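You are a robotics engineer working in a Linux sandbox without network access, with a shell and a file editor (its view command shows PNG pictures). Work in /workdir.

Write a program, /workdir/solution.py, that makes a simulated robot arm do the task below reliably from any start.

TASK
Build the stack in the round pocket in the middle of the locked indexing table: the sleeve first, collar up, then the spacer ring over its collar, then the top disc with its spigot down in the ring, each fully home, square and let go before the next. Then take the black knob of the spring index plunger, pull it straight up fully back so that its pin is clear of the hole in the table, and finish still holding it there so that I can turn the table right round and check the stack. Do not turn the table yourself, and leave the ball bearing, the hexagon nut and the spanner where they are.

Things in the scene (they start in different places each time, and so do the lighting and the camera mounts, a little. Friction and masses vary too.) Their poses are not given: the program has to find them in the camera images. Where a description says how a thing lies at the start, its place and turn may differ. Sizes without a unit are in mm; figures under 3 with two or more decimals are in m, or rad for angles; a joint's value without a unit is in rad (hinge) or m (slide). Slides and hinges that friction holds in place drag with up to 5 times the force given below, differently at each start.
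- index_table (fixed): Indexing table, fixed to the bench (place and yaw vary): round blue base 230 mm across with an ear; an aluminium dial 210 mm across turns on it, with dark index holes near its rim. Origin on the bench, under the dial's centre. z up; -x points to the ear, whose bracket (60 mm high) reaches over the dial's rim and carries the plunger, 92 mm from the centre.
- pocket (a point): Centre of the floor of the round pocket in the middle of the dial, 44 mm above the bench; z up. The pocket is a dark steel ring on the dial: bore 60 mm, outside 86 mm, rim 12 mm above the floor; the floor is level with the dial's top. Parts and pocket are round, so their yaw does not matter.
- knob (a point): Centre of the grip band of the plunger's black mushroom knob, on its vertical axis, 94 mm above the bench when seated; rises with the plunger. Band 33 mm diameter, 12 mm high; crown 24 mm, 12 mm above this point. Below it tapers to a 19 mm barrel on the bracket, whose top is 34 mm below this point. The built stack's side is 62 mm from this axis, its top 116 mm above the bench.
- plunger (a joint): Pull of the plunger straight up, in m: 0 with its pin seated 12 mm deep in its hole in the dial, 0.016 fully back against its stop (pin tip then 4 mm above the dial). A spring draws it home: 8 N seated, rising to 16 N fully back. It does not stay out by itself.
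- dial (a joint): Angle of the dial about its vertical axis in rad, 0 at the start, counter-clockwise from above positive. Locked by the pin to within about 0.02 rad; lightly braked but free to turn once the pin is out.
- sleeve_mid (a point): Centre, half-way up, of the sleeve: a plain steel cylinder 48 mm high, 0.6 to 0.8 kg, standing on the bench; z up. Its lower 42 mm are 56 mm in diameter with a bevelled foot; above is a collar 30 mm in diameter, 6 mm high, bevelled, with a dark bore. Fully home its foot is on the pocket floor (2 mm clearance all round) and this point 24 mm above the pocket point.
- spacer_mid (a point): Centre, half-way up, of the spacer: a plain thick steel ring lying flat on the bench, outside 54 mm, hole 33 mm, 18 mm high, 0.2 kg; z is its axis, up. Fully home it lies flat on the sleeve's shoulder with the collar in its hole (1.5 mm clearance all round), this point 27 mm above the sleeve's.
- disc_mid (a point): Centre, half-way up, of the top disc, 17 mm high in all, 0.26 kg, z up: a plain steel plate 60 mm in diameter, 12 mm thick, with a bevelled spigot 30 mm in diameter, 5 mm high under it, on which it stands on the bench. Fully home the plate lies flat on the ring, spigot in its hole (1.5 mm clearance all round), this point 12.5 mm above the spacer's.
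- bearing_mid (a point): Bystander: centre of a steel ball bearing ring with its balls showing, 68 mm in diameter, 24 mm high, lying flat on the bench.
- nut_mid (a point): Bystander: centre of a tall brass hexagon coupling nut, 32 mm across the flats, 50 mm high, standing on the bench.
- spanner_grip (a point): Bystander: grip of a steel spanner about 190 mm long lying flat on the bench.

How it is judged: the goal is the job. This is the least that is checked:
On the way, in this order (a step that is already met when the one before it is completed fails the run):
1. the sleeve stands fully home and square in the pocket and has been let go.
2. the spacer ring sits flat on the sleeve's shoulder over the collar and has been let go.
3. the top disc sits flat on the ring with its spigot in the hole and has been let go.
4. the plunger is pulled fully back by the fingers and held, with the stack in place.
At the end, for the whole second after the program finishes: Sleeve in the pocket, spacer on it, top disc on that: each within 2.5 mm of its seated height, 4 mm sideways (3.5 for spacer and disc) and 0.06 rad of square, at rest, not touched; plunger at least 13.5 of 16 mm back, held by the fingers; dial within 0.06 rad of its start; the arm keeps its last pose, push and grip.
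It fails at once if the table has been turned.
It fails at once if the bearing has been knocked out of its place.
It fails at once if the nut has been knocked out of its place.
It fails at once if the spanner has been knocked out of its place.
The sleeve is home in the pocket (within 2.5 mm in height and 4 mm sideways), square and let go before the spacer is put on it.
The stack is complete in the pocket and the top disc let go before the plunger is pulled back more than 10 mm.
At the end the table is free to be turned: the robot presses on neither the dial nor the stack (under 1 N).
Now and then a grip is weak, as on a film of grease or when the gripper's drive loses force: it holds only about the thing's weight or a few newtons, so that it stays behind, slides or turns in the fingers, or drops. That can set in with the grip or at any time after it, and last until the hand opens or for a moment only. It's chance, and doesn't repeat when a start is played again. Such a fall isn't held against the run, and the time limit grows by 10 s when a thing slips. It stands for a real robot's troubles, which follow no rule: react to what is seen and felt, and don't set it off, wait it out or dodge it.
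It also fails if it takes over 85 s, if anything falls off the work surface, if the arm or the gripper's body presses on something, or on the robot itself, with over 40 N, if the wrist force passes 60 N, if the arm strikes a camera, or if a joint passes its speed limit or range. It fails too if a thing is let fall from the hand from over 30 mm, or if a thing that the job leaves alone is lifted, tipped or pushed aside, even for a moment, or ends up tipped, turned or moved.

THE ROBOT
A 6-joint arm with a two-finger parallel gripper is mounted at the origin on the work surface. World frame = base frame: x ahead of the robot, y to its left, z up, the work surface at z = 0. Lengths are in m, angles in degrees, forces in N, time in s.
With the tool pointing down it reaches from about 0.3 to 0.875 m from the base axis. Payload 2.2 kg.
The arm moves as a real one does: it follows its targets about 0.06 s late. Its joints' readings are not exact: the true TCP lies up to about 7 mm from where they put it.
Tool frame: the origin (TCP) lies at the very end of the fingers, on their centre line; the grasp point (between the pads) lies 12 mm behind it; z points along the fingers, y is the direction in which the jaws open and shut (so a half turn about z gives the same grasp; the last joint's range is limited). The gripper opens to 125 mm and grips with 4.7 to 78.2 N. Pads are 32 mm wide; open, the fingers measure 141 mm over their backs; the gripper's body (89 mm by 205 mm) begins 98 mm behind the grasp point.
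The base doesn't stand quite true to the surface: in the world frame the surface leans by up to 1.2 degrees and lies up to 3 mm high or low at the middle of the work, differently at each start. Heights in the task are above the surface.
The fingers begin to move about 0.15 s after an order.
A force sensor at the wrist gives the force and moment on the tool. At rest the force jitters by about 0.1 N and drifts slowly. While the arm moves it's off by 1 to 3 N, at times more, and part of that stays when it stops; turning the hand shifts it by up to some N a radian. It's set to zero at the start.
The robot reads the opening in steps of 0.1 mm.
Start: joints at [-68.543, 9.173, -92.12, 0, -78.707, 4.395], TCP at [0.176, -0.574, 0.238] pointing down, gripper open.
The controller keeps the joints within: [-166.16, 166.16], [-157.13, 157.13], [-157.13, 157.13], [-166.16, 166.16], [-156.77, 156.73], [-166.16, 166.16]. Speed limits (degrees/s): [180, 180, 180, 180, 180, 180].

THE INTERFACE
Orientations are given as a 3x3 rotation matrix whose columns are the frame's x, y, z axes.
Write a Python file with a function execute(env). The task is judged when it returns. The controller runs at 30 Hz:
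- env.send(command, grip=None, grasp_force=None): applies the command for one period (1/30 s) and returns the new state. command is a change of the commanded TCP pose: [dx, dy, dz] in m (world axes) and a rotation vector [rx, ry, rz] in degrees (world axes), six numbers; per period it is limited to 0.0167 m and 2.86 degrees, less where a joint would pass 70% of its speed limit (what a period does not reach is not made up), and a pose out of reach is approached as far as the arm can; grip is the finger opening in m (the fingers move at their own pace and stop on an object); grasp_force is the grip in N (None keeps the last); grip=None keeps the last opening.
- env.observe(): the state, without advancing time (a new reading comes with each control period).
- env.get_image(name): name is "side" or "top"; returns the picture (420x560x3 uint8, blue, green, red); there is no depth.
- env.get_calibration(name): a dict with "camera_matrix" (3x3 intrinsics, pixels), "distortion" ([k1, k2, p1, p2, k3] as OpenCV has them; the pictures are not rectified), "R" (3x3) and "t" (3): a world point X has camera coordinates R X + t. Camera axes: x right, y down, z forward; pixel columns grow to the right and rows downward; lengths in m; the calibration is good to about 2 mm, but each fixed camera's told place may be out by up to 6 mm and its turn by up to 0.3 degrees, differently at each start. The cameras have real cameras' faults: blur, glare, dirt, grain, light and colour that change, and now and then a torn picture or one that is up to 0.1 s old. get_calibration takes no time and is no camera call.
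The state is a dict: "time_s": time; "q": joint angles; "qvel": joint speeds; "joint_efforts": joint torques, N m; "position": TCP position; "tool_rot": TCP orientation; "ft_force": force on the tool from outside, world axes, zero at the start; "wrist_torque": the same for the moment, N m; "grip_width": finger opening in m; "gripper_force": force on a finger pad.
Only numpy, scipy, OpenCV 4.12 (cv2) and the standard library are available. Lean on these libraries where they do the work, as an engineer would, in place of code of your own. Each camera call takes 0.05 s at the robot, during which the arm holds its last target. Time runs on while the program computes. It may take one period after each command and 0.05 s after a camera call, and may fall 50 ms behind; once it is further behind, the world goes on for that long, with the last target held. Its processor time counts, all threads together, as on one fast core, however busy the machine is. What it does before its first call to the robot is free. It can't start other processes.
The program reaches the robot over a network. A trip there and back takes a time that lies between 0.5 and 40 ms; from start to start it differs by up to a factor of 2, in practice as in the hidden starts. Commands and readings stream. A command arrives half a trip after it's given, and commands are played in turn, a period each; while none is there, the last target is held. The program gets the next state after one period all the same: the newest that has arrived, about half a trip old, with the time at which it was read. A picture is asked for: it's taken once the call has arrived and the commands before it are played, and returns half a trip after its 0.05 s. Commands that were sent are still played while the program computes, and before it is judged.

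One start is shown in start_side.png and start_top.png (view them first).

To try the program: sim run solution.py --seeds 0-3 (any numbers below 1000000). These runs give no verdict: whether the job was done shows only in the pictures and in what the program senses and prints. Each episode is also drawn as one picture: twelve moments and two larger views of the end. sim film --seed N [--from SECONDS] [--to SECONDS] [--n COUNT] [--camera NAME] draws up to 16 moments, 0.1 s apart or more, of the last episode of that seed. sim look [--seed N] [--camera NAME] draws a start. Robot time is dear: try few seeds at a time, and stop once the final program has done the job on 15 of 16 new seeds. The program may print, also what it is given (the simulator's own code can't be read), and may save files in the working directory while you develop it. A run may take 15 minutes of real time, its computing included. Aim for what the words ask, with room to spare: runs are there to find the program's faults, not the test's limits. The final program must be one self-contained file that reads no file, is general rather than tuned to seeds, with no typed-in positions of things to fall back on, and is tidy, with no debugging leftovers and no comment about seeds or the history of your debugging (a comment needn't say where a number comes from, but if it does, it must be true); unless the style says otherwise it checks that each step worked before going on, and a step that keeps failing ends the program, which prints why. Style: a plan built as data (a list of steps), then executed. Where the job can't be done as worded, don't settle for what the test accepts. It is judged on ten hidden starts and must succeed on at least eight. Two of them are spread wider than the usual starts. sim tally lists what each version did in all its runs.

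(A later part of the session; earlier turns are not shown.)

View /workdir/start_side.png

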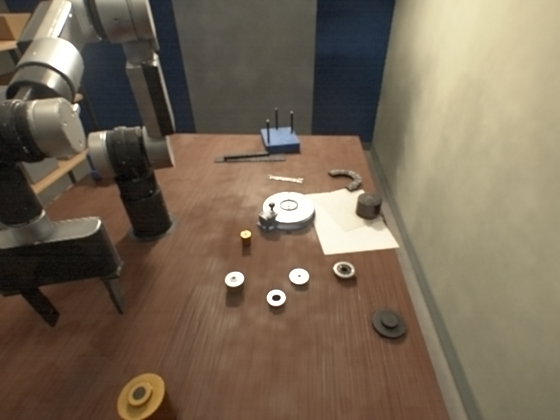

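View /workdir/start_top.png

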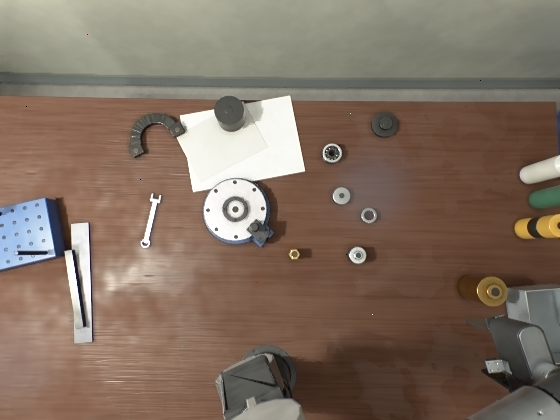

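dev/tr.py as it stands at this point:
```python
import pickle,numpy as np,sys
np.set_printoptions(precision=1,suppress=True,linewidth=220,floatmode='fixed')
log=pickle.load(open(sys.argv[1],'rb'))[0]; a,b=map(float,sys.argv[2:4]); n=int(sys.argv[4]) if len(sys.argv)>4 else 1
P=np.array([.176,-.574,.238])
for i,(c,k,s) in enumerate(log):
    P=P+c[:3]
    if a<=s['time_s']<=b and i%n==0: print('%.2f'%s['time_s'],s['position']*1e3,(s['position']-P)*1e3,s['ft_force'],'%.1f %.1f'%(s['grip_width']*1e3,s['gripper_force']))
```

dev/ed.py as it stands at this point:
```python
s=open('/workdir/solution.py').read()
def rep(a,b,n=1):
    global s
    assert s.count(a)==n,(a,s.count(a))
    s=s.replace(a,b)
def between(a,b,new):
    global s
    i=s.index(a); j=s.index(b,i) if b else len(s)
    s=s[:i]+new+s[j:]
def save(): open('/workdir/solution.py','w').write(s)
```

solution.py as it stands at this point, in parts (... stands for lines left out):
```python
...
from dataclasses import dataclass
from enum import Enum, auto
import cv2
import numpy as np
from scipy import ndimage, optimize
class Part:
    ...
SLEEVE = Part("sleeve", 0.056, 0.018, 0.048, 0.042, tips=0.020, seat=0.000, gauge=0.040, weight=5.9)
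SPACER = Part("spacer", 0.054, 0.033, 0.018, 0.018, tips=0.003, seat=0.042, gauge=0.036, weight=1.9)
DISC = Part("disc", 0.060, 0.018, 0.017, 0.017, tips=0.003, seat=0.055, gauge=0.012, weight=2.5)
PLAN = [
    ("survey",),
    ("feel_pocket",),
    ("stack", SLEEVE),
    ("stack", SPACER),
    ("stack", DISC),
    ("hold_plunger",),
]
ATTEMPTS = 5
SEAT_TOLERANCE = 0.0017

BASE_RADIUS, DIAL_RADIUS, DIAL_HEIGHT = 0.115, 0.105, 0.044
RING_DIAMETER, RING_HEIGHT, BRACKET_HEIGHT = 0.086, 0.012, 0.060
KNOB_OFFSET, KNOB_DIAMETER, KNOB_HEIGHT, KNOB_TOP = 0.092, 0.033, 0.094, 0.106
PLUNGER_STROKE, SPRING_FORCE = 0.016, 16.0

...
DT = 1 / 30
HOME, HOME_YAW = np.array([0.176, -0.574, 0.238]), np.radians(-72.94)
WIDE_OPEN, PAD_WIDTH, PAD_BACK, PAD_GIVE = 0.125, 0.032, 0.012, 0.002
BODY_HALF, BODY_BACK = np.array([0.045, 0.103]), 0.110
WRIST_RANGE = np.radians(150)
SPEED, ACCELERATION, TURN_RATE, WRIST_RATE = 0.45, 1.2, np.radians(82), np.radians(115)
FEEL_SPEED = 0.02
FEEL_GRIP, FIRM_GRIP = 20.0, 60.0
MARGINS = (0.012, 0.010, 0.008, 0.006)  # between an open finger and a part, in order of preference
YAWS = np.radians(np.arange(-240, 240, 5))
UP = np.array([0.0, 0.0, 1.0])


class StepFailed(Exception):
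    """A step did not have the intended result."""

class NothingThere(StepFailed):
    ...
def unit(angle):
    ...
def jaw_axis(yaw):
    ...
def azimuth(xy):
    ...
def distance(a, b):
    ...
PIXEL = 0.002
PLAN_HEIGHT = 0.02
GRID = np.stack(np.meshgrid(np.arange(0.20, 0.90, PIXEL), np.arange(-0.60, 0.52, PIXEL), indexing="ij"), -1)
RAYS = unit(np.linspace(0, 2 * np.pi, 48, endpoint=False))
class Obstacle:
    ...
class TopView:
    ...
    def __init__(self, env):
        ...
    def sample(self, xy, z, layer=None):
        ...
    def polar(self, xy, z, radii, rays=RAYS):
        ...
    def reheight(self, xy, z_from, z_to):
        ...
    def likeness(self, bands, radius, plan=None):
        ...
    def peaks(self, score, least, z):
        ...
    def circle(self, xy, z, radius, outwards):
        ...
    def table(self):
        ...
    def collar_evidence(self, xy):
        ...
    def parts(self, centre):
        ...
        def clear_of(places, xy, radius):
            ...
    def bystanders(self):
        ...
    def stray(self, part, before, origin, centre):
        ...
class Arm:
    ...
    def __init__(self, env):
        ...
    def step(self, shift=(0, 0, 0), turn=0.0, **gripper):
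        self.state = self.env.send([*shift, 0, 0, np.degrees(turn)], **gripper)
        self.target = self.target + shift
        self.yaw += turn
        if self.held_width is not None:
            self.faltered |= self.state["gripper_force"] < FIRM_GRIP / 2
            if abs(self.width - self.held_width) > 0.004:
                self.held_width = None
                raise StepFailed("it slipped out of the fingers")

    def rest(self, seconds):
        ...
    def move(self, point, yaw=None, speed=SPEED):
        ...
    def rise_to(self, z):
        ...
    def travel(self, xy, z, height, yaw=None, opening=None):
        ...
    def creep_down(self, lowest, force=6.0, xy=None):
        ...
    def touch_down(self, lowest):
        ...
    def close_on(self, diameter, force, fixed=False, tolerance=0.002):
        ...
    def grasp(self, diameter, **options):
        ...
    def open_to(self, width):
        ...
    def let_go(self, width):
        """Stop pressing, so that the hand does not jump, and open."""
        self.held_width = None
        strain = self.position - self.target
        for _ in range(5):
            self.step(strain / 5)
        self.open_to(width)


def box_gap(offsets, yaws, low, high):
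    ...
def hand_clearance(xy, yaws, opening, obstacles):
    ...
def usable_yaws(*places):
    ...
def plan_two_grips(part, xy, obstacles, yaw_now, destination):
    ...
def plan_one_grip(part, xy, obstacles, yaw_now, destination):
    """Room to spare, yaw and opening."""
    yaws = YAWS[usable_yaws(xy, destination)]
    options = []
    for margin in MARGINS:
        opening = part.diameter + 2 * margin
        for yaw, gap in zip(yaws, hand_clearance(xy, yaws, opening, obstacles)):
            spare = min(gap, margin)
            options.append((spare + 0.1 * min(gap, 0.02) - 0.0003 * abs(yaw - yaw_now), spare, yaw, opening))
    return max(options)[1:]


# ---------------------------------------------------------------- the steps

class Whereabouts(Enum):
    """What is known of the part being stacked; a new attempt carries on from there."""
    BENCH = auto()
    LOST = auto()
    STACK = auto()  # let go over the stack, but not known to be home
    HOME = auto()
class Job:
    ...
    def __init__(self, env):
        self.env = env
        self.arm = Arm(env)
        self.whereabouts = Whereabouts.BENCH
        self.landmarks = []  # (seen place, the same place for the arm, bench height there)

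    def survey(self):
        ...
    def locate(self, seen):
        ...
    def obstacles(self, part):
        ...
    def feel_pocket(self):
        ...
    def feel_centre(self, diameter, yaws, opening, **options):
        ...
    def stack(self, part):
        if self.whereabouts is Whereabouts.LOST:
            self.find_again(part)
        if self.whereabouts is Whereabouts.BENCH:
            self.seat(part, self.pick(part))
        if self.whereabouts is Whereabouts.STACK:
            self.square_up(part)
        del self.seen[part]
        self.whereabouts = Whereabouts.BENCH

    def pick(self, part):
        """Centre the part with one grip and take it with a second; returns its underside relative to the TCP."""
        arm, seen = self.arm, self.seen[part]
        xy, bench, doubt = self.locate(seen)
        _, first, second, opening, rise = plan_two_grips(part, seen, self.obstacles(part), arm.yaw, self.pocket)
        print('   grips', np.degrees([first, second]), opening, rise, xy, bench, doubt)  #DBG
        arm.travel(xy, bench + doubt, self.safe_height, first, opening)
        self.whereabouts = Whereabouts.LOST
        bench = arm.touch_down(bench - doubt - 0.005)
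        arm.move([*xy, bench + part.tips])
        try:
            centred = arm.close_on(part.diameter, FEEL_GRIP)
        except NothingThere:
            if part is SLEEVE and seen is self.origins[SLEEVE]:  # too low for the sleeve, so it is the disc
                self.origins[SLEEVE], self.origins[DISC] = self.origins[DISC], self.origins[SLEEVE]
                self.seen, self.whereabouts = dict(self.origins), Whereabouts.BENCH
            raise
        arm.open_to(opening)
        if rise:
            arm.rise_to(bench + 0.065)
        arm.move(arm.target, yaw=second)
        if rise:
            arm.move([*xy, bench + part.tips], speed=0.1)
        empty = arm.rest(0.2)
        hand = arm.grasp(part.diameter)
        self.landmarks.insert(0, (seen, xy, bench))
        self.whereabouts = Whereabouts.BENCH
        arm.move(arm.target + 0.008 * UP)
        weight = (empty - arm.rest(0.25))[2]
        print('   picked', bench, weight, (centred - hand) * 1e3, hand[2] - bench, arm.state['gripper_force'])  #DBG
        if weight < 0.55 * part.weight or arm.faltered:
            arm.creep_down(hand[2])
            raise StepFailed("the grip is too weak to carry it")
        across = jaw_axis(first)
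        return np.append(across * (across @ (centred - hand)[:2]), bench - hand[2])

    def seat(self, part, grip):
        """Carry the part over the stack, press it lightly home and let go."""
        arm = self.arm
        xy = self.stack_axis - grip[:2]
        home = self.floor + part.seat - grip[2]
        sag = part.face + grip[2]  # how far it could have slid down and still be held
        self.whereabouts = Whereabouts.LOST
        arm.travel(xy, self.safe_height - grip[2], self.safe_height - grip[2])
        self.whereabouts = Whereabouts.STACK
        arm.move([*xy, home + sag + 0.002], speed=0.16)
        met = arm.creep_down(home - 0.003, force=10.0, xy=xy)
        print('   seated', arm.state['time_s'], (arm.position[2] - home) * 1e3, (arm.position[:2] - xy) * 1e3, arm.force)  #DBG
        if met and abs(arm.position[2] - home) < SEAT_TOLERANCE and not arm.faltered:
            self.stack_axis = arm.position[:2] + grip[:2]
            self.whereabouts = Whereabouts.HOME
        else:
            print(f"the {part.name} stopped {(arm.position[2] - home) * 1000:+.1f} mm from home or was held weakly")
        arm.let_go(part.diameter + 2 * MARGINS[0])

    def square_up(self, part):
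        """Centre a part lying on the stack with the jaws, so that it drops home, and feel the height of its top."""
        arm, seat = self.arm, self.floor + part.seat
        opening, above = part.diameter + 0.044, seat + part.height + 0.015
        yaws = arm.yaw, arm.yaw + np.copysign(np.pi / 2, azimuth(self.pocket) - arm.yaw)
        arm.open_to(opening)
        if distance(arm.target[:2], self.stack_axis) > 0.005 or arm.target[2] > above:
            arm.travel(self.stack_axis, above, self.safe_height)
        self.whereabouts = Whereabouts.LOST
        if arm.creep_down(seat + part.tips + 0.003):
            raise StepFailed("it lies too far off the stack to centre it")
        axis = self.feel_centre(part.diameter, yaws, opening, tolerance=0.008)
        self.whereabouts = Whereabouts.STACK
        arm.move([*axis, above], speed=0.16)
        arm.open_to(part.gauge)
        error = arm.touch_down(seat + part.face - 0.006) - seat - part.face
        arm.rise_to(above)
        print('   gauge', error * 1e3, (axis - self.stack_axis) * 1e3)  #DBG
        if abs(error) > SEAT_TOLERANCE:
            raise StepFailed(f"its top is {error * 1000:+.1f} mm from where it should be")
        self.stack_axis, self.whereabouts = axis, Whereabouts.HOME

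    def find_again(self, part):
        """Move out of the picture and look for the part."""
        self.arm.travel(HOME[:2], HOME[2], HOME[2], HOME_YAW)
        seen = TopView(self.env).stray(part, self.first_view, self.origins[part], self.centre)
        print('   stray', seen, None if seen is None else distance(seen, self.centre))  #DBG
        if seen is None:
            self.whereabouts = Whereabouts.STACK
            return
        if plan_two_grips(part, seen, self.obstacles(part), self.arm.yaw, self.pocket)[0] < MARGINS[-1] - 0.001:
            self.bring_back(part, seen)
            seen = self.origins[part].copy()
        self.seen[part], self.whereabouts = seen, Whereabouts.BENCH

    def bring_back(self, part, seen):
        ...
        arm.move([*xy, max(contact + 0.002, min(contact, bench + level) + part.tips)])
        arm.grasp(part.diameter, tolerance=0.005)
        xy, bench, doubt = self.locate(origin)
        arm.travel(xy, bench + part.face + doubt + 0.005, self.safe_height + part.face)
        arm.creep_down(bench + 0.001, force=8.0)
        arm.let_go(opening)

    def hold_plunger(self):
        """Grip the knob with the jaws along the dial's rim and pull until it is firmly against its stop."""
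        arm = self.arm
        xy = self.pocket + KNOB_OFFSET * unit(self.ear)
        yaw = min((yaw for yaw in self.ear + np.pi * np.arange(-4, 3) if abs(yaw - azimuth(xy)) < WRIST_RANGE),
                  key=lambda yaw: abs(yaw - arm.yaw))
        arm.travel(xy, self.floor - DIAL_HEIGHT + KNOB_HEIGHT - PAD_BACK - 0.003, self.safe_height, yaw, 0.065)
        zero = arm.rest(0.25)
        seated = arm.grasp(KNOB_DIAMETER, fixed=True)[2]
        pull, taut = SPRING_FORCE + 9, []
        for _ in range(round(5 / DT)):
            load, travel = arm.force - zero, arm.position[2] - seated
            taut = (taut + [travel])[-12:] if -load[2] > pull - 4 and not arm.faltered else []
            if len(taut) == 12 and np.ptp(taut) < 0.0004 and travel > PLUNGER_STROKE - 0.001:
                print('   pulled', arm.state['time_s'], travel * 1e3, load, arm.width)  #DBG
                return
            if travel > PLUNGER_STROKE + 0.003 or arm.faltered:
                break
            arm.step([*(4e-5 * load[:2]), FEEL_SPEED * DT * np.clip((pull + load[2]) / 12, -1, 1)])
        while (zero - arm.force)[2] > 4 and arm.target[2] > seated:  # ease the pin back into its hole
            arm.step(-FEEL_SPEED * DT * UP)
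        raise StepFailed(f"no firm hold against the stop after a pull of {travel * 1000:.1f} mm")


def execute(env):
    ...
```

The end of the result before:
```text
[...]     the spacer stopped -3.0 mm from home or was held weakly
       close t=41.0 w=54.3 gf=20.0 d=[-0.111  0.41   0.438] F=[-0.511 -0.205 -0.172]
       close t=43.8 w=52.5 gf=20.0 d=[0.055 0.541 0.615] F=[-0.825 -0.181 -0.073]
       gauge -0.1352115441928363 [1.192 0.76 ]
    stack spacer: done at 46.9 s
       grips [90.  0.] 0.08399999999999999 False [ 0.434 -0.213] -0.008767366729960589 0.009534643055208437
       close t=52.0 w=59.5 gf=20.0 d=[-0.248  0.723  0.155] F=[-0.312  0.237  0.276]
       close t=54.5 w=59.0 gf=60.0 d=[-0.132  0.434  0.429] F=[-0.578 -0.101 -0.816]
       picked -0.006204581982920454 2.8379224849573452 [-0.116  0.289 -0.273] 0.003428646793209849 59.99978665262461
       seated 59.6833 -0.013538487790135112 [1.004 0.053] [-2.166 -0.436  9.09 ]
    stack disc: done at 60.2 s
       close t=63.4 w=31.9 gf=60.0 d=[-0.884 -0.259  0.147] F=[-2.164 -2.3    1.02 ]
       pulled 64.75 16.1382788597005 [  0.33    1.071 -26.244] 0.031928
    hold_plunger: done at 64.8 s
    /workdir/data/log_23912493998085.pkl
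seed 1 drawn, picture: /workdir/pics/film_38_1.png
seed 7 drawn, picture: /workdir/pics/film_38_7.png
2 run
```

```bash
cd /workdir; python3 dev/tr.py data/log_23908653648288.pkl 45.2 47.2 2; echo; python3 dev/tr.py data/log_23908653648288.pkl 21.3 24.3 2;echo; python3 dev/tr.py data/log_23912493998085.pkl 33.8 40 3
```

```text
45.26 [ 646.8 -122.6   -1.5] [-0.1  0.4  0.5] [0.2 0.5 0.5] 59.0 60.0
45.33 [ 646.8 -122.6   -1.5] [-0.1  0.4  0.1] [0.1 0.3 0.2] 59.5 19.9
45.39 [ 646.8 -122.6   -1.5] [-0.1  0.4 -1.6] [ 0.2  0.4 -0.4] 59.6 15.3
45.46 [ 646.7 -122.5   -1.2] [-0.2  0.4 -3.9] [ 0.4  0.5 -1.7] 59.6 15.1
45.52 [ 646.2 -122.5    0.7] [-0.6  0.5 -4.2] [-0.2  0.3 -1.6] 59.5 15.1
45.59 [ 646.6 -122.5    4.0] [-0.2  0.5 -1.9] [-0.0  0.4 -0.8] 59.4 15.1
45.66 [ 647.6 -122.5    6.7] [0.8 0.4 0.7] [ 0.1  0.6 -0.5] 59.1 15.1
45.73 [ 648.0 -122.6    7.6] [1.2 0.3 1.6] [0.0 0.7 0.5] 58.9 15.1
45.79 [ 648.0 -122.6    7.6] [1.2 0.3 1.6] [0.3 0.6 1.1] 58.9 15.1
45.86 [ 648.0 -122.6    7.6] [1.2 0.3 1.6] [0.3 0.8 1.3] 58.9 15.1
45.92 [ 648.0 -122.6    7.6] [1.2 0.3 1.6] [0.4 0.6 1.1] 58.9 15.1
45.99 [ 648.0 -122.6    7.6] [1.2 0.3 1.6] [0.4 0.7 1.1] 58.9 15.1
46.06 [ 648.0 -122.6    7.6] [1.2 0.3 1.6] [0.4 0.7 1.1] 58.9 15.1
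46.12 [ 648.0 -122.6    7.6] [1.2 0.3 2.9] [0.4 0.7 1.0] 58.9 15.1
46.19 [ 648.0 -122.6    7.3] [1.1 0.3 3.9] [0.1 0.6 1.9] 58.9 15.1
46.26 [ 647.4 -122.6    5.8] [0.6 0.3 3.6] [0.2 0.5 1.8] 59.1 15.0
46.33 [ 647.1 -122.6    4.1] [0.2 0.3 3.1] [-0.3  0.7  1.4] 59.3 15.0
46.39 [ 647.2 -122.6    2.7] [0.4 0.3 3.0] [-0.2  0.7  1.6] 59.4 15.1
46.46 [ 647.3 -122.6    1.3] [0.4 0.3 2.9] [0.0 0.7 1.8] 59.5 15.1
46.52 [ 647.1 -122.6   -0.2] [0.3 0.3 2.6] [-0.1  0.5  2.0] 59.6 15.1
46.59 [ 647.0 -122.6   -1.6] [0.2 0.3 2.4] [-0.1  0.3  1.7] 59.6 15.1
46.66 [ 646.9 -122.6   -2.9] [0.0 0.2 0.2] [-0.1  0.4  1.6] 59.6 15.1
46.73 [ 646.6 -122.6   -3.7] [-0.3  0.1 -1.6] [ 0.6 -0.0  0.7] 59.6 15.1
46.79 [ 646.4 -122.5   -3.7] [-0.6  0.2 -2.0] [ 0.1  0.3 -1.1] 59.6 15.1
46.86 [ 646.3 -122.4   -3.2] [-0.7  0.2 -1.5] [ 0.1  0.9 -1.2] 59.6 15.1
46.92 [ 646.5 -122.4   -2.4] [-0.5  0.2 -0.8] [ 0.0  0.8 -0.5] 59.6 15.1
46.99 [ 646.4 -122.5   -2.2] [-0.6  0.2 -0.6] [-0.0  0.5  0.3] 64.1 0.0
47.06 [ 646.6 -122.5   -1.8] [-0.3  0.1 -0.2] [0.2 0.7 0.5] 75.2 0.0
47.12 [ 646.6 -122.5   -1.7] [-0.4  0.2 -0.1] [0.1 0.7 0.3] 78.5 0.0
47.19 [ 646.5 -122.5   -1.7] [-0.5  0.1 -1.0] [0.0 0.6 0.3] 79.4 0.0

21.32 [587.4  72.5 152.3] [-0.7  0.6  2.7] [-0.2  1.3 -6.8] 55.1 60.0
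21.39 [587.5  72.1 152.1] [-0.6  0.2  7.7] [-0.6  0.7 -5.9] 55.1 60.0
21.46 [589.0  72.0 150.1] [ 0.9  0.2 14.2] [-0.8  0.7 -4.5] 55.1 60.0
21.52 [591.3  72.5 144.3] [ 3.2  0.6 18.5] [ 0.9  1.2 -4.0] 55.1 60.0
21.59 [590.5  72.4 133.6] [ 2.4  0.5 18.4] [ 0.3  0.9 -5.4] 55.1 60.0
21.66 [588.0  71.9 120.7] [-0.2 -0.0 15.9] [-0.4  1.1 -6.8] 55.1 60.0
21.73 [586.5  71.6 108.7] [-1.6 -0.3 13.4] [-0.7  0.0 -6.5] 55.1 60.0
21.79 [586.9  71.6  98.4] [-1.2 -0.2 10.1] [ 0.1  1.1 -7.4] 55.1 60.0
21.86 [587.1  71.7  90.0] [-1.0 -0.2  5.2] [ 0.2  0.8 -7.6] 55.1 60.0
21.93 [586.5  71.6  84.4] [-1.6 -0.3  0.6] [-0.4  0.7 -9.0] 55.1 60.0
21.99 [586.5  71.6  82.6] [-1.6 -0.3 -1.1] [-0.8  0.6 -8.4] 55.1 60.0
22.06 [587.9  71.8  83.6] [-0.2 -0.1 -0.2] [ 0.2  0.7 -6.2] 55.1 60.0
22.12 [588.7  72.0  83.9] [0.6 0.1 0.2] [ 1.1  1.2 -6.5] 55.1 60.0
22.19 [587.7  71.8  83.5] [-0.4 -0.1  1.1] [-1.1  0.8 -7.2] 55.1 60.0
22.26 [588.3  71.9  83.7] [0.2 0.0 2.7] [ 0.1  1.1 -6.7] 55.1 60.0
22.32 [589.5  72.1  83.8] [1.4 0.3 4.1] [ 0.1  0.9 -6.1] 55.1 60.0
22.39 [590.0  72.2  82.7] [2.3 0.5 4.2] [ 0.6  1.2 -6.4] 55.1 60.0
22.46 [589.1  72.0  80.9] [1.8 0.3 3.7] [ 0.4  0.7 -6.6] 55.1 60.0
22.52 [588.0  71.9  78.9] [0.8 0.2 3.1] [-0.3  0.8 -6.7] 55.1 60.0
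22.59 [587.4  71.7  77.2] [0.1 0.0 2.7] [-0.1  1.1 -6.5] 55.1 60.0
22.66 [587.4  71.7  75.8] [-0.1 -0.0  2.7] [-0.1  0.7 -6.5] 55.1 60.0
22.73 [587.7  71.8  74.5] [0.1 0.0 2.7] [ 0.2  0.7 -6.5] 55.1 60.0
22.79 [587.9  71.8  73.1] [0.3 0.0 2.6] [ 0.1  0.9 -6.6] 55.1 60.0
22.86 [587.9  71.8  71.7] [0.3 0.0 2.5] [ 0.2  1.1 -6.4] 55.1 60.0
22.93 [587.9  71.8  70.3] [0.2 0.0 2.5] [ 0.1  1.0 -6.5] 55.1 60.0
22.99 [587.9  71.8  69.0] [ 0.1 -0.0  2.4] [ 0.1  1.0 -6.5] 55.1 60.0
23.06 [587.9  71.9  67.6] [0.1 0.0 2.4] [-0.2  1.0 -6.7] 55.1 60.0
23.12 [587.9  71.9  66.3] [0.1 0.1 2.4] [-0.3  1.0 -6.9] 55.1 60.0
23.19 [588.0  71.9  65.0] [0.1 0.1 2.4] [ 0.1  0.8 -6.7] 55.1 60.0
23.26 [588.0  72.1  63.7] [0.1 0.3 2.4] [-0.0  1.1 -6.7] 55.1 60.0
23.32 [588.0  72.2  62.3] [0.1 0.4 2.4] [-0.4  1.0 -6.6] 55.1 60.0
23.39 [588.0  72.2  61.0] [0.1 0.5 2.4] [-0.2  0.8 -6.6] 55.1 60.0
23.46 [588.1  72.2  60.0] [0.1 0.5 2.7] [-1.2  1.1 -2.9] 55.1 60.0
23.52 [589.0  72.2  59.9] [1.0 0.6 3.3] [-1.6  1.0  3.0] 55.1 60.0
23.59 [589.9  72.2  59.8] [2.0 0.6 3.1] [-1.7  0.8  7.2] 55.1 60.0
23.66 [590.1  72.2  59.8] [1.7 0.5 2.3] [-1.8  0.5  8.1] 55.1 60.0
23.73 [590.1  72.2  59.8] [0.9 0.2 1.2] [-1.9  0.7  8.1] 55.1 60.0
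23.79 [590.1  72.2  59.8] [0.0 0.0 0.0] [-1.6  0.4  5.2] 55.1 60.0
23.86 [590.1  72.2  59.9] [0.0 0.0 0.0] [-0.9  0.3  0.2] 55.1 60.0
23.93 [590.2  72.3  59.9] [0.1 0.1 0.0] [-0.5  0.4 -0.6] 55.1 60.0
23.99 [590.2  72.3  59.9] [0.1 0.1 0.0] [-0.6  1.0 -0.4] 55.5 17.0
24.06 [590.6  72.7  60.1] [0.5 0.5 0.3] [-0.1  1.1  0.0] 66.4 0.0
24.12 [590.8  72.7  60.3] [0.7 0.5 0.5] [0.1 0.8 0.3] 76.5 0.0
24.19 [590.5  72.6  60.3] [0.5 0.4 0.4] [-0.1  0.8  0.2] 79.1 0.0
24.26 [590.4  72.7  60.3] [ 0.3  0.4 -0.9] [0.0 1.0 0.1] 79.8 0.0

33.85 [ 670.2 -212.3   -1.6] [-0.0  0.5  0.4] [-0.5  0.3 -0.2] 53.6 60.1
33.95 [ 670.2 -212.3   -1.6] [-0.0  0.4  0.4] [-0.4 -0.1 -0.4] 53.5 60.0
34.05 [ 670.2 -212.3   -1.6] [-0.0  0.4 -0.7] [-0.5 -0.0 -0.3] 53.8 42.7
34.15 [ 669.7 -212.2   -1.1] [-0.5  0.6 -3.8] [-0.5 -0.1 -2.2] 53.8 41.8
34.25 [ 669.2 -212.0    2.3] [-1.0  0.7 -3.2] [-1.1  0.1 -2.2] 53.8 41.8
34.35 [ 671.1 -212.5    7.0] [0.9 0.2 1.0] [ 0.1 -0.1 -1.1] 53.8 41.8
34.45 [ 671.2 -212.5    7.5] [1.0 0.2 1.5] [-0.3 -0.2 -2.0] 53.8 41.8
34.55 [ 670.5 -212.4    7.1] [0.3 0.4 1.1] [-1.0  0.2 -2.2] 53.8 41.8
34.65 [ 671.0 -212.5    7.6] [0.8 0.3 1.3] [-0.3 -0.1 -1.7] 53.8 41.8
34.75 [ 670.4 -212.4    7.1] [ 0.2  0.4 -3.2] [-0.5  0.1 -2.5] 53.8 41.8
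34.85 [ 668.5 -211.8    9.2] [ -1.7   0.9 -13.2] [-0.2  0.1 -4.0] 53.8 41.8
34.95 [ 666.7 -211.4   20.8] [ -3.5   1.4 -20.8] [-1.6  0.3 -4.1] 53.8 41.8
35.05 [ 669.8 -212.1   43.7] [ -0.4   0.6 -19.3] [ 0.2  0.4 -1.8] 53.8 41.8
35.15 [ 671.6 -212.6   67.5] [  1.4   0.1 -16.8] [ 0.2 -0.3 -1.3] 53.8 41.8
35.25 [ 671.1 -212.4   88.8] [  0.9   0.3 -16.8] [-0.0 -0.2 -2.5] 53.8 41.8
35.35 [ 670.9 -212.4  109.9] [  0.7   0.4 -14.9] [-0.3 -0.0 -2.4] 53.8 41.8
35.45 [ 671.7 -212.6  129.8] [ 1.5  0.2 -7.2] [-0.7  0.1 -0.9] 53.8 41.8
35.55 [ 672.6 -212.9  142.1] [ 2.4 -0.1  1.1] [-0.3  0.2  0.1] 53.8 41.8
35.65 [ 671.2 -212.5  143.3] [1.0 0.3 2.0] [-0.3  0.2 -1.3] 53.8 41.8
35.75 [ 670.3 -212.2  142.2] [ 0.1 -0.3  0.9] [-0.6  0.2 -2.5] 53.8 41.8
35.85 [ 670.4 -212.3  142.3] [ 0.7 -6.5  1.1] [-0.7 -0.3 -1.4] 53.8 41.8
35.95 [ 668.1 -207.7  140.7] [ -0.4 -19.3  -0.5] [-1.0 -2.4 -2.2] 53.8 41.8
36.05 [ 667.0 -189.1  140.4] [  0.6 -31.6  -0.8] [-0.9 -2.9 -3.5] 53.8 41.8
36.15 [ 665.4 -156.4  141.4] [  1.8 -39.3   0.1] [-0.4 -2.6 -1.3] 53.8 41.8
36.25 [ 662.7 -114.3  141.9] [  2.2 -40.9   0.7] [-1.9 -1.0 -1.1] 53.8 41.8
36.35 [659.8 -69.1 142.4] [  2.3 -39.7   1.2] [-0.8  0.8 -2.9] 53.8 41.8
36.45 [656.8 -24.6 142.6] [  2.3 -39.3   1.4] [-0.6 -0.1 -1.8] 53.8 41.8
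36.55 [653.7  19.5 142.7] [  2.3 -39.2   1.4] [-0.1  0.3 -1.4] 53.8 41.8
36.65 [650.7  63.5 142.7] [  2.2 -39.2   1.4] [-0.6 -0.1 -2.4] 53.8 41.8
36.75 [647.0 107.4 142.2] [  1.5 -38.5   0.9] [-1.0 -0.8 -2.1] 53.8 41.8
36.85 [644.2 150.8 142.2] [  1.4 -33.0   1.0] [-1.7  0.9 -1.4] 53.8 41.8
36.95 [641.4 189.2 142.1] [  0.4 -21.1   0.8] [-0.3  3.2 -1.7] 53.8 41.8
37.05 [639.3 215.9 141.7] [-0.8 -7.6  0.4] [-0.2  2.5 -1.7] 53.8 41.8
37.15 [638.5 227.6 141.5] [-1.4  0.4  0.2] [-0.5  1.9 -1.9] 53.8 41.8
37.25 [639.1 228.2 141.5] [-0.7  0.8  0.3] [-0.4  0.0 -1.9] 53.8 41.8
37.35 [639.3 227.9 141.6] [-0.5  0.4  2.6] [-0.5  0.2 -1.9] 53.8 41.8
37.45 [640.0 227.5 140.7] [0.1 0.0 9.9] [-1.7 -0.5 -1.1] 53.8 41.8
37.55 [642.4 228.5 133.6] [ 2.6  1.1 15.2] [-0.1  0.3 -0.2] 53.8 41.8
37.65 [640.0 227.5 118.0] [0.2 0.1 7.9] [-1.2  0.3 -2.2] 53.8 41.8
37.75 [637.4 226.4 106.8] [-2.4 -1.0 -1.1] [-0.7  0.3 -3.9] 53.8 41.8
37.85 [639.0 227.0 106.6] [-0.9 -0.4 -1.2] [-0.3 -0.1 -1.9] 53.8 41.8
37.95 [639.3 227.2 107.1] [-0.6 -0.2 -0.8] [-0.7  0.1 -2.0] 53.8 41.8
38.05 [639.4 227.2 107.1] [-0.6 -0.4  1.3] [-0.5 -0.2 -2.0] 53.8 41.8
38.15 [640.5 227.8 107.1] [0.5 0.2 3.2] [-0.3  0.4 -1.5] 53.8 41.8
38.25 [641.0 227.9 105.4] [1.2 0.4 3.5] [-0.6 -0.0 -2.0] 53.8 41.8
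38.35 [641.3 228.1 103.7] [1.9 0.8 3.8] [-0.1  0.3 -1.4] 53.8 41.8
38.45 [640.1 227.5 100.9] [1.1 0.4 3.0] [-0.7 -0.1 -1.9] 53.8 41.8
38.55 [639.4 227.3  98.5] [0.3 0.1 2.6] [-0.4 -0.0 -2.1] 53.8 41.8
38.65 [639.5 227.2  96.4] [0.3 0.0 2.5] [-0.3 -0.0 -1.6] 53.8 41.8
38.75 [639.6 227.3  94.3] [0.3 0.0 2.4] [-0.1 -0.0 -1.8] 53.8 41.8
38.85 [639.6 227.4  92.3] [0.2 0.1 2.3] [-0.4 -0.0 -1.7] 53.8 41.8
38.95 [640.0 227.6  91.4] [0.7 0.3 2.9] [-1.5 -0.1  3.0] 53.8 41.8
39.05 [640.8 227.8  90.5] [1.4 0.5 2.9] [-0.7 -0.7  4.6] 53.8 41.8
39.15 [640.8 227.8  89.3] [1.4 0.5 2.4] [-0.1 -0.2  4.6] 53.9 41.8
39.25 [640.7 227.8  88.2] [1.3 0.5 2.1] [-0.0 -0.1  4.4] 53.9 41.8
39.35 [640.4 227.8  87.2] [ 0.2  0.2 -0.2] [-0.2  0.4  4.2] 54.0 41.8
39.45 [640.2 227.8  87.0] [-0.4 -0.0 -1.3] [0.2 0.4 3.0] 54.0 41.8
39.55 [639.8 227.6  87.0] [-0.8 -0.1 -1.2] [-0.1  0.1  0.8] 54.0 41.8
39.65 [639.3 227.6  87.0] [-1.3 -0.2 -1.2] [-0.8 -0.0  0.2] 59.9 0.0
39.75 [639.6 227.7  87.3] [-1.1 -0.1 -0.9] [-0.7 -0.2  0.1] 75.3 0.0
39.85 [640.1 227.9  87.8] [-0.5  0.2 -0.5] [-0.6 -0.0  0.1] 77.7 0.0
39.95 [640.3 228.0  87.9] [-0.4  0.2 -0.3] [-0.6  0.0  0.1] 79.0 0.0
```

```bash
cd /workdir; cat > dev/edit3.py <<'E'
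from ed import *
rep('< FIRM_GRIP / 2','< 0.85 * FIRM_GRIP')
between('        empty = arm.rest(0.2)','    def seat(self','''        self.landmarks.insert(0, (seen, xy, bench))
        for _ in range(ATTEMPTS):
            empty = arm.rest(0.2)
            hand = arm.grasp(part.diameter)
            arm.move(arm.target + 0.007 * UP)
            weight = (empty - arm.rest(0.2))[2]
            print('   picked', bench, weight, (centred - hand) * 1e3, hand[2] - bench, arm.state['gripper_force'])  #DBG
            if weight > 0.55 * part.weight and not arm.faltered:
                across = jaw_axis(first)
                return np.append(across * (across @ (centred - hand)[:2]), bench - hand[2])
            print(f"the grip on the {part.name} is weak: putting it back to grip again")
            arm.creep_down(hand[2] + 0.002)
            arm.let_go(opening)
            arm.move([*xy, bench + part.tips])
        raise StepFailed("no grip on it is strong enough")

''')
rep('''        if met and abs(arm.position[2] - home) < SEAT_TOLERANCE and not arm.faltered:
''','''        error = arm.position[2] - home
        if met and abs(error) < SEAT_TOLERANCE:
            arm.move([*xy, arm.position[2] - 0.0005])  # pressing makes the hand drift sideways
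            print('   eased', (arm.position[:2] - xy) * 1e3, arm.force)  #DBG
''')
rep('''print(f"the {part.name} stopped {(arm.position[2] - home) * 1000:+.1f} mm from home or was held weakly")''','''print(f"the hand stopped {error * 1000:+.1f} mm from where the {part.name} is home: checking it")''')
rep('''        for _ in range(5):
            self.step(strain / 5)''','''        for _ in range(3):
            self.step(strain / 3)''')
save()
E
(cd dev; python3 edit3.py)
cat > dev/mkdrop.py <<'E'
import sys
# drops: "part:dist" opens the jaws for a moment when that part is carried within dist of the pocket
drops={a.split(':')[0]:float(a.split(':')[1]) for a in sys.argv[2:]}
s=open('/workdir/solution.py').read()+f'''
DROPS={drops}
_seat=Job.seat
def seat(self,part,grip):
    arm=self.arm; env=arm.env; st={{'n':0}}
    class E:
        def send(s,c,**k):
            if part.name in DROPS and distance(arm.position[:2],self.pocket)<DROPS[part.name]:
                del DROPS[part.name]; st['n']=1; k=dict(grip=arm.width+.0035); print('FORCED DROP',arm.state['time_s'])
            elif st['n']:
                st['n']+=1
                if st['n']==6: k=dict(grip=part.diameter-.012)
            return env.send(c,**k)
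    arm.env=E()
    try: _seat(self,part,grip)
    finally: arm.env=env
Job.seat=seat
'''+open('/workdir/dev/tail.py').read()
open(sys.argv[1],'w').write(s)
E
python3 dev/mkdrop.py dev/d1.py sleeve:0.30; python3 dev/mkdrop.py dev/d2.py spacer:0.15;  python3 dev/mkdrop.py dev/d3.py disc:0.02
(sim run dev/d1.py --seeds 8; sim run dev/d2.py --seeds 9; sim run dev/d3.py --seeds 10) | grep -v -e close -e grips
```

```text
seed 8: ran (88.81 s, 0.28 s of it while the program computed)
  peaks (forces smoothed over 0.04 s; joint_speed as a share of its limit): {'wrist_N': 29.75, 'joint_speed': 0.47}
  printed:
       found [0.48  0.286] 229.3451798339225 {'spacer': array([ 0.556, -0.327]), 'disc': array([ 0.434, -0.296]), 'sleeve': array([ 0.554, -0.166])} 2
    survey: done at 0.0 s
       pocket [0.474 0.289] [-6.021  2.637] 0.03993702010936477
    feel_pocket: done at 10.2 s
       picked -0.0034035971934085456 6.269264619529122 [ 0.451 -0.164  0.579] 0.02014101710785581 59.996834229823435
    FORCED DROP 20.8917
    stack sleeve: it slipped out of the fingers
       stray [0.508 0.124] 0.1642256371895976
       back 0.0 0.012 -75.0 0.08
       picked -0.003366322146608291 6.317059273451757 [ 0.539 -0.089  0.32 ] 0.02026389207921636 59.98895530108712
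       seated 50.7 0.38298799293814967 [1.106 0.463] [-1.551 -0.885  8.043]
       eased [1.235 0.513] [-0.183 -0.606  4.436]
    stack sleeve: done at 51.5 s
       picked -0.003681779751552712 -0.601825931201732 [-0.742  0.287 -0.631] 0.003642205614678328 9.025243567448342
    the grip on the spacer is weak: putting it back to grip again
       picked -0.003681779751552712 2.0896194371101053 [-0.679  0.242 -0.559] 0.0035701371829041685 59.98504382092506
       seated 68.1667 -0.05189778676743806 [0.467 0.3  ] [-1.878  0.45  12.903]
       eased [0.458 0.292] [-0.83   0.775  9.82 ]
    stack spacer: done at 69.0 s
       picked -0.002200973225130085 2.5749621824723166 [-0.171  0.098 -0.4  ] 0.0034611090582127267 59.99550260603428
       seated 82.2667 0.03134520281097841 [1.221 0.287] [-1.213 -0.944 12.166]
       eased [1.301 0.341] [ 0.382 -0.643  7.946]
    stack disc: done at 83.1 s
       pulled 87.4667 16.09592012040731 [  0.336   0.95  -24.315] 0.031928
    hold_plunger: done at 87.5 s
    /workdir/data/log_24107703409563.pkl
seed 8 drawn, picture: /workdir/pics/film_39_8.png
1 run
seed 9: ran (84.28 s, 0.39 s of it while the program computed)
  peaks (forces smoothed over 0.04 s; joint_speed as a share of its limit): {'wrist_N': 30.5, 'joint_speed': 0.45}
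  printed:
       found [0.536 0.2  ] 227.75988002910174 {'spacer': array([ 0.538, -0.185]), 'disc': array([ 0.513, -0.437]), 'sleeve': array([ 0.375, -0.316])} 2
    survey: done at 0.0 s
       pocket [0.525 0.2  ] [-10.797  -0.169] 0.03839132532475372
    feel_pocket: done at 10.1 s
       picked 0.001135281019536031 5.933976604693588 [ 0.289 -0.513  0.41 ] 0.020247178755597162 60.00047620385885
       seated 24.1 0.7344528977535625 [1.694 0.32 ] [-2.151 -0.602  7.139]
       eased [1.723 0.32 ] [-0.588 -0.445  3.052]
    stack sleeve: done at 24.9 s
       picked -0.0029432270755252662 2.0490975061077723 [-0.654  0.181 -0.602] 0.003624544644771195 59.97456587618217
    FORCED DROP 35.3333
    stack spacer: it slipped out of the fingers
       stray [0.514 0.036] 0.16582501608957068
       back 0.0 0.012 -75.0 0.078
       picked -0.0022607203809241853 2.0994156443261693 [-0.539  0.15  -0.442] 0.003561493646558495 59.999082460017235
       seated 63.0417 0.27839807959666174 [0.691 0.339] [-2.928  0.429 10.244]
       eased [0.668 0.338] [-2.199  0.731  9.189]
    stack spacer: done at 63.8 s
       picked -0.0011988151252808957 2.790547638010865 [-0.667  0.464 -0.676] 0.003640351073564564 60.00036746263504
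       seated 77.4417 -0.40145711012783136 [0.655 0.263] [-3.272 -0.401 10.159]
       eased [0.73 0.27] [-2.339 -0.11   8.283]
    stack disc: done at 78.2 s
       pulled 82.9083 16.09134177746277 [ -0.312   0.357 -23.336] 0.031928
    hold_plunger: done at 82.9 s
    /workdir/data/log_24239334294327.pkl
seed 9 drawn, picture: /workdir/pics/film_40_9.png
1 run
seed 10: ran (65.98 s, 0.16 s of it while the program computed)
  peaks (forces smoothed over 0.04 s; joint_speed as a share of its limit): {'wrist_N': 31.01, 'joint_speed': 0.53}
  printed:
       found [0.61 0.12] 119.44918325074104 {'spacer': array([ 0.531, -0.424]), 'disc': array([ 0.318, -0.367]), 'sleeve': array([ 0.488, -0.278])} 2
    survey: done at 0.0 s
       pocket [0.605 0.123] [-4.509  3.239] 0.04276665112622408
    feel_pocket: done at 9.6 s
       picked -0.003279259236909131 5.817546792464817 [0.199 0.265 0.055] 0.020494406448970277 59.8833058416858
       seated 23.4333 -1.1323969601241477 [1.07 0.19] [-1.896 -0.873  7.426]
       eased [1.218 0.206] [-0.75  -0.825  3.897]
    stack sleeve: done at 24.2 s
       picked -0.004886210724653046 2.0136224665319564 [-0.178  0.131 -0.365] 0.0034530766933078463 59.99458789767232
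       seated 37.7667 -0.7102571441594402 [1.373 0.053] [-1.828 -0.443 11.091]
       eased [1.353 0.059] [-0.482 -0.487  7.874]
    stack spacer: done at 38.6 s
       picked -0.0012239831216933113 2.648847420048278 [-0.901  0.9   -0.881] 0.003874395627965925 59.99509949237108
    FORCED DROP 49.8
    stack disc: it slipped out of the fingers
       gauge -1.4482846862664962 [-0.01   0.347]
    stack disc: done at 60.2 s
       pulled 64.6 16.118021887464167 [  0.139   0.441 -24.015] 0.031928
    hold_plunger: done at 64.6 s
    /workdir/data/log_24335816307716.pkl
seed 10 drawn, picture: /workdir/pics/film_41_10.png
1 run
```

```bash
cd /workdir; cat > dev/edit4.py <<'E'
from ed import *
between('            arm.move([*xy, arm.position[2] - 0.0005])','            self.stack_axis = arm.pos','')
rep('SEAT_TOLERANCE = 0.0017','SEAT_LOW, SEAT_HIGH = -0.0025, 0.0018  # felt height of a part that is home; a cocked one stands higher')
rep('if met and abs(error) < SEAT_TOLERANCE:','if met and SEAT_LOW < error < SEAT_HIGH:')
rep('if abs(error) > SEAT_TOLERANCE:','if not SEAT_LOW < error < SEAT_HIGH:')
between('    def pick(self','    def seat(self','''    def pick(self, part):
        """Take the part firmly and lift it a little; returns its underside's centre relative to the TCP."""
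        arm = self.arm
        spare, *grips = plan_two_grips(part, self.seen[part], self.obstacles(part), arm.yaw, self.pocket)
        self.whereabouts = Whereabouts.LOST
        if spare >= LEAST_ROOM:
            centre, ground = self.centre_between_jaws(part, *grips)
        else:
            centre, ground = self.straddle(part)
        opening, pose = arm.width, arm.target
        for _ in range(ATTEMPTS):
            empty = arm.rest(0.2)
            hand = arm.grasp(part.diameter, tolerance=0.004)
            arm.move(arm.target + 0.007 * UP)
            weight = (empty - arm.rest(0.2))[2]
            print('   picked', ground, weight, (centre - hand[:2]) * 1e3, hand[2] - ground, arm.state['gripper_force'])  #DBG
            if weight > 0.55 * part.weight and not arm.faltered:
                along_pads = unit(arm.yaw)
                return np.append(along_pads * (along_pads @ (centre - hand[:2])), ground - hand[2])
            print(f"the grip on the {part.name} is weak: putting it back to grip again")
            arm.creep_down(hand[2] + 0.002)
            arm.let_go(opening)
            arm.move(pose)
        raise StepFailed("no grip on it is strong enough")

    def centre_between_jaws(self, part, first, second, opening, rise):
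        """Centre the part with a light grip, then turn a quarter; returns its centre and the bench height."""
        arm, seen = self.arm, self.seen[part]
        xy, bench, doubt = self.locate(seen)
        print('   grips', np.degrees([first, second]), opening, rise, xy, bench, doubt)  #DBG
        arm.travel(xy, bench + doubt, self.safe_height, first, opening)
        bench = arm.touch_down(bench - doubt - 0.005)
        arm.move([*xy, bench + part.tips])
        try:
            centre = arm.close_on(part.diameter, FEEL_GRIP)[:2]
        except NothingThere:
            if part is SLEEVE and seen is self.origins[SLEEVE]:  # too low for the sleeve, so it is the disc
                self.origins[SLEEVE], self.origins[DISC] = self.origins[DISC], self.origins[SLEEVE]
                self.seen, self.whereabouts = dict(self.origins), Whereabouts.BENCH
            raise
        self.landmarks.insert(0, (seen, xy, bench))
        arm.open_to(opening)
        if rise:
            arm.rise_to(bench + 0.065)
        arm.move(arm.target, yaw=second)
        if rise:
            arm.move([*xy, bench + part.tips], speed=0.1)
        return centre, bench

    def straddle(self, part):
        """Put the jaws round a part on the dial or in a tight spot; returns its centre and the height under it."""
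        arm, seen = self.arm, self.seen[part]
        level = DIAL_HEIGHT if distance(seen, self.centre) < DIAL_RADIUS else 0.0
        obstacles = [thing for thing in self.obstacles(part) if thing.height > level]
        spare, yaw, opening = plan_one_grip(part, seen, obstacles, arm.yaw, self.pocket)
        print('   straddle', level, spare, np.degrees(yaw), opening)  #DBG
        if spare < 0.002 and not level:
            raise StepFailed("there is no room for the fingers where it lies")
        xy, bench, doubt = self.locate(seen)
        ground = bench + level
        arm.travel(xy, ground + part.face + doubt, self.safe_height, yaw, opening)
        contact = arm.touch_down(ground - doubt - 0.005)
        if contact < ground + doubt:  # otherwise a finger stands on something, such as the pocket's rim
            ground = contact
        arm.move([*xy, max(contact + 0.002, ground + part.tips)])
        return xy, ground

''')
between('''            return
        if plan_two_grips''','    def hold_plunger','''        else:
            self.seen[part], self.whereabouts = seen, Whereabouts.RESTING

''')
s2=None
import ed
ed.s=ed.s.replace('Whereabouts.BENCH','Whereabouts.RESTING').replace('    BENCH = auto()','    RESTING = auto()  # where it was last seen').replace('    STACK = auto()  #','    STACK = auto()    #')
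rep('YAWS = np.radians','LEAST_ROOM = 0.005\nYAWS = np.radians')
save()
E
(cd dev; python3 edit4.py)
python3 dev/mkdrop.py dev/d1.py sleeve:0.105; python3 dev/mkdrop.py dev/d2.py spacer:0.11;  python3 dev/mkdrop.py dev/d3.py disc:0.09
(sim run dev/d1.py --seeds 11; sim run dev/d2.py --seeds 12; sim run dev/d3.py --seeds 13) | grep -v -e close -e grips
```

```text
seed 11: ran (64.04 s, 0.26 s of it while the program computed)
  peaks (forces smoothed over 0.04 s; joint_speed as a share of its limit): {'wrist_N': 30.82, 'joint_speed': 0.45}
  printed:
       found [0.659 0.052] 99.07150145222013 {'spacer': array([ 0.346, -0.251]), 'disc': array([ 0.679, -0.161]), 'sleeve': array([ 0.479, -0.34 ])} 2
    survey: done at 0.0 s
       pocket [0.663 0.056] [3.451 4.076] 0.03779701074348025
    feel_pocket: done at 10.0 s
       picked -0.004662643552598749 6.244938289022495 [ 0.341 -0.271] 0.020251160188507693 60.00012180302292
    FORCED DROP 20.9333
    stack sleeve: it slipped out of the fingers
       gauge -0.2526399554951264 [-0.056  0.561]
    stack sleeve: done at 32.6 s
       picked -0.005581823453108524 1.9716551503699271 [-0.751  0.546] 0.0036902688626453788 59.999708228965574
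       seated 45.3667 -0.15900468655244415 [ 0.835 -0.17 ] [-2.119 -0.108 10.532]
    stack spacer: done at 45.8 s
       picked -0.004842009650706134 2.3602477691980503 [-0.338  0.078] 0.003519967735830907 60.00021915882826
       seated 57.6333 -0.27259979304525284 [ 0.891 -0.   ] [-2.074  0.392 10.118]
    stack disc: done at 58.1 s
       pulled 62.6667 16.141711336601542 [  0.621   0.478 -26.651] 0.031928
    hold_plunger: done at 62.7 s
    /workdir/data/log_24476081389082.pkl
seed 11 drawn, picture: /workdir/pics/film_42_11.png
1 run
seed 12: ran (65.65 s, 0.28 s of it while the program computed)
  peaks (forces smoothed over 0.04 s; joint_speed as a share of its limit): {'wrist_N': 32.63, 'joint_speed': 0.54}
  printed:
       found [0.493 0.201] 124.81507529799507 {'spacer': array([ 0.51 , -0.458]), 'disc': array([ 0.687, -0.139]), 'sleeve': array([ 0.493, -0.359])} 2
    survey: done at 0.0 s
       pocket [0.488 0.2  ] [-5.138 -1.784] 0.03952907228998363
    feel_pocket: done at 10.0 s
       picked 0.00028656639204608855 5.902690232173812 [0.061 0.284] 0.020488599432742723 59.9737711189664
       seated 24.3833 -0.458662665349413 [0.287 0.185] [-3.336 -0.577  8.959]
    stack sleeve: done at 24.9 s
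       picked 0.0014093105099081266 1.9249240781796606 [-0.229  0.273] 0.003523465065009293 59.99754041774395
    FORCED DROP 36.35
    stack spacer: it slipped out of the fingers
       gauge -0.590577870901065 [-0.176  0.344]
    stack spacer: done at 46.8 s
       picked 0.0005287561535796299 2.854770800789202 [-0.339  0.326] 0.0034437935359557977 59.99550215899944
       seated 59.2833 -0.31954864818446727 [0.513 0.079] [-2.997 -0.451 11.187]
    stack disc: done at 59.8 s
       pulled 64.2833 16.09607819735713 [ -0.439   0.284 -22.017] 0.031928
    hold_plunger: done at 64.3 s
    /workdir/data/log_24582442093568.pkl
seed 12 drawn, picture: /workdir/pics/film_43_12.png
1 run
seed 13: ran (66.64 s, 0.27 s of it while the program computed)
  peaks (forces smoothed over 0.04 s; joint_speed as a share of its limit): {'wrist_N': 29.14, 'joint_speed': 0.52}
  printed:
       found [0.646 0.269] 139.20946040162565 {'spacer': array([ 0.617, -0.129]), 'disc': array([ 0.612, -0.379]), 'sleeve': array([ 0.484, -0.253])} 2
    survey: done at 0.0 s
       pocket [0.638 0.267] [-8.276 -1.618] 0.04110336059360653
    feel_pocket: done at 10.2 s
       picked -0.003753062659841034 5.846935358457394 [-0.217  0.341] 0.0205048760782053 59.94560689845457
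       seated 24.7917 -0.7026894919232931 [1.146 0.191] [-1.907 -0.549  7.966]
    stack sleeve: done at 25.3 s
       picked -0.004727544479862266 2.0976140806601715 [-0.402 -0.087] 0.0035071955320343344 59.98735006338393
       seated 38.1583 -0.5623580133548162 [1.047 0.278] [-1.591 -1.178 10.578]
    stack spacer: done at 38.6 s
       picked -0.006568346339694636 2.350074214956788 [-0.659  0.317] 0.0037044817395661626 59.980568177998066
    FORCED DROP 50.425
    stack disc: it slipped out of the fingers
       gauge -1.1909795390858957 [-0.19   0.462]
    stack disc: done at 60.9 s
       pulled 65.2583 16.15051013772742 [  1.362   0.579 -28.358] 0.031928
    hold_plunger: done at 65.3 s
    /workdir/data/log_24689402479982.pkl
seed 13 drawn, picture: /workdir/pics/film_44_13.png
1 run
```

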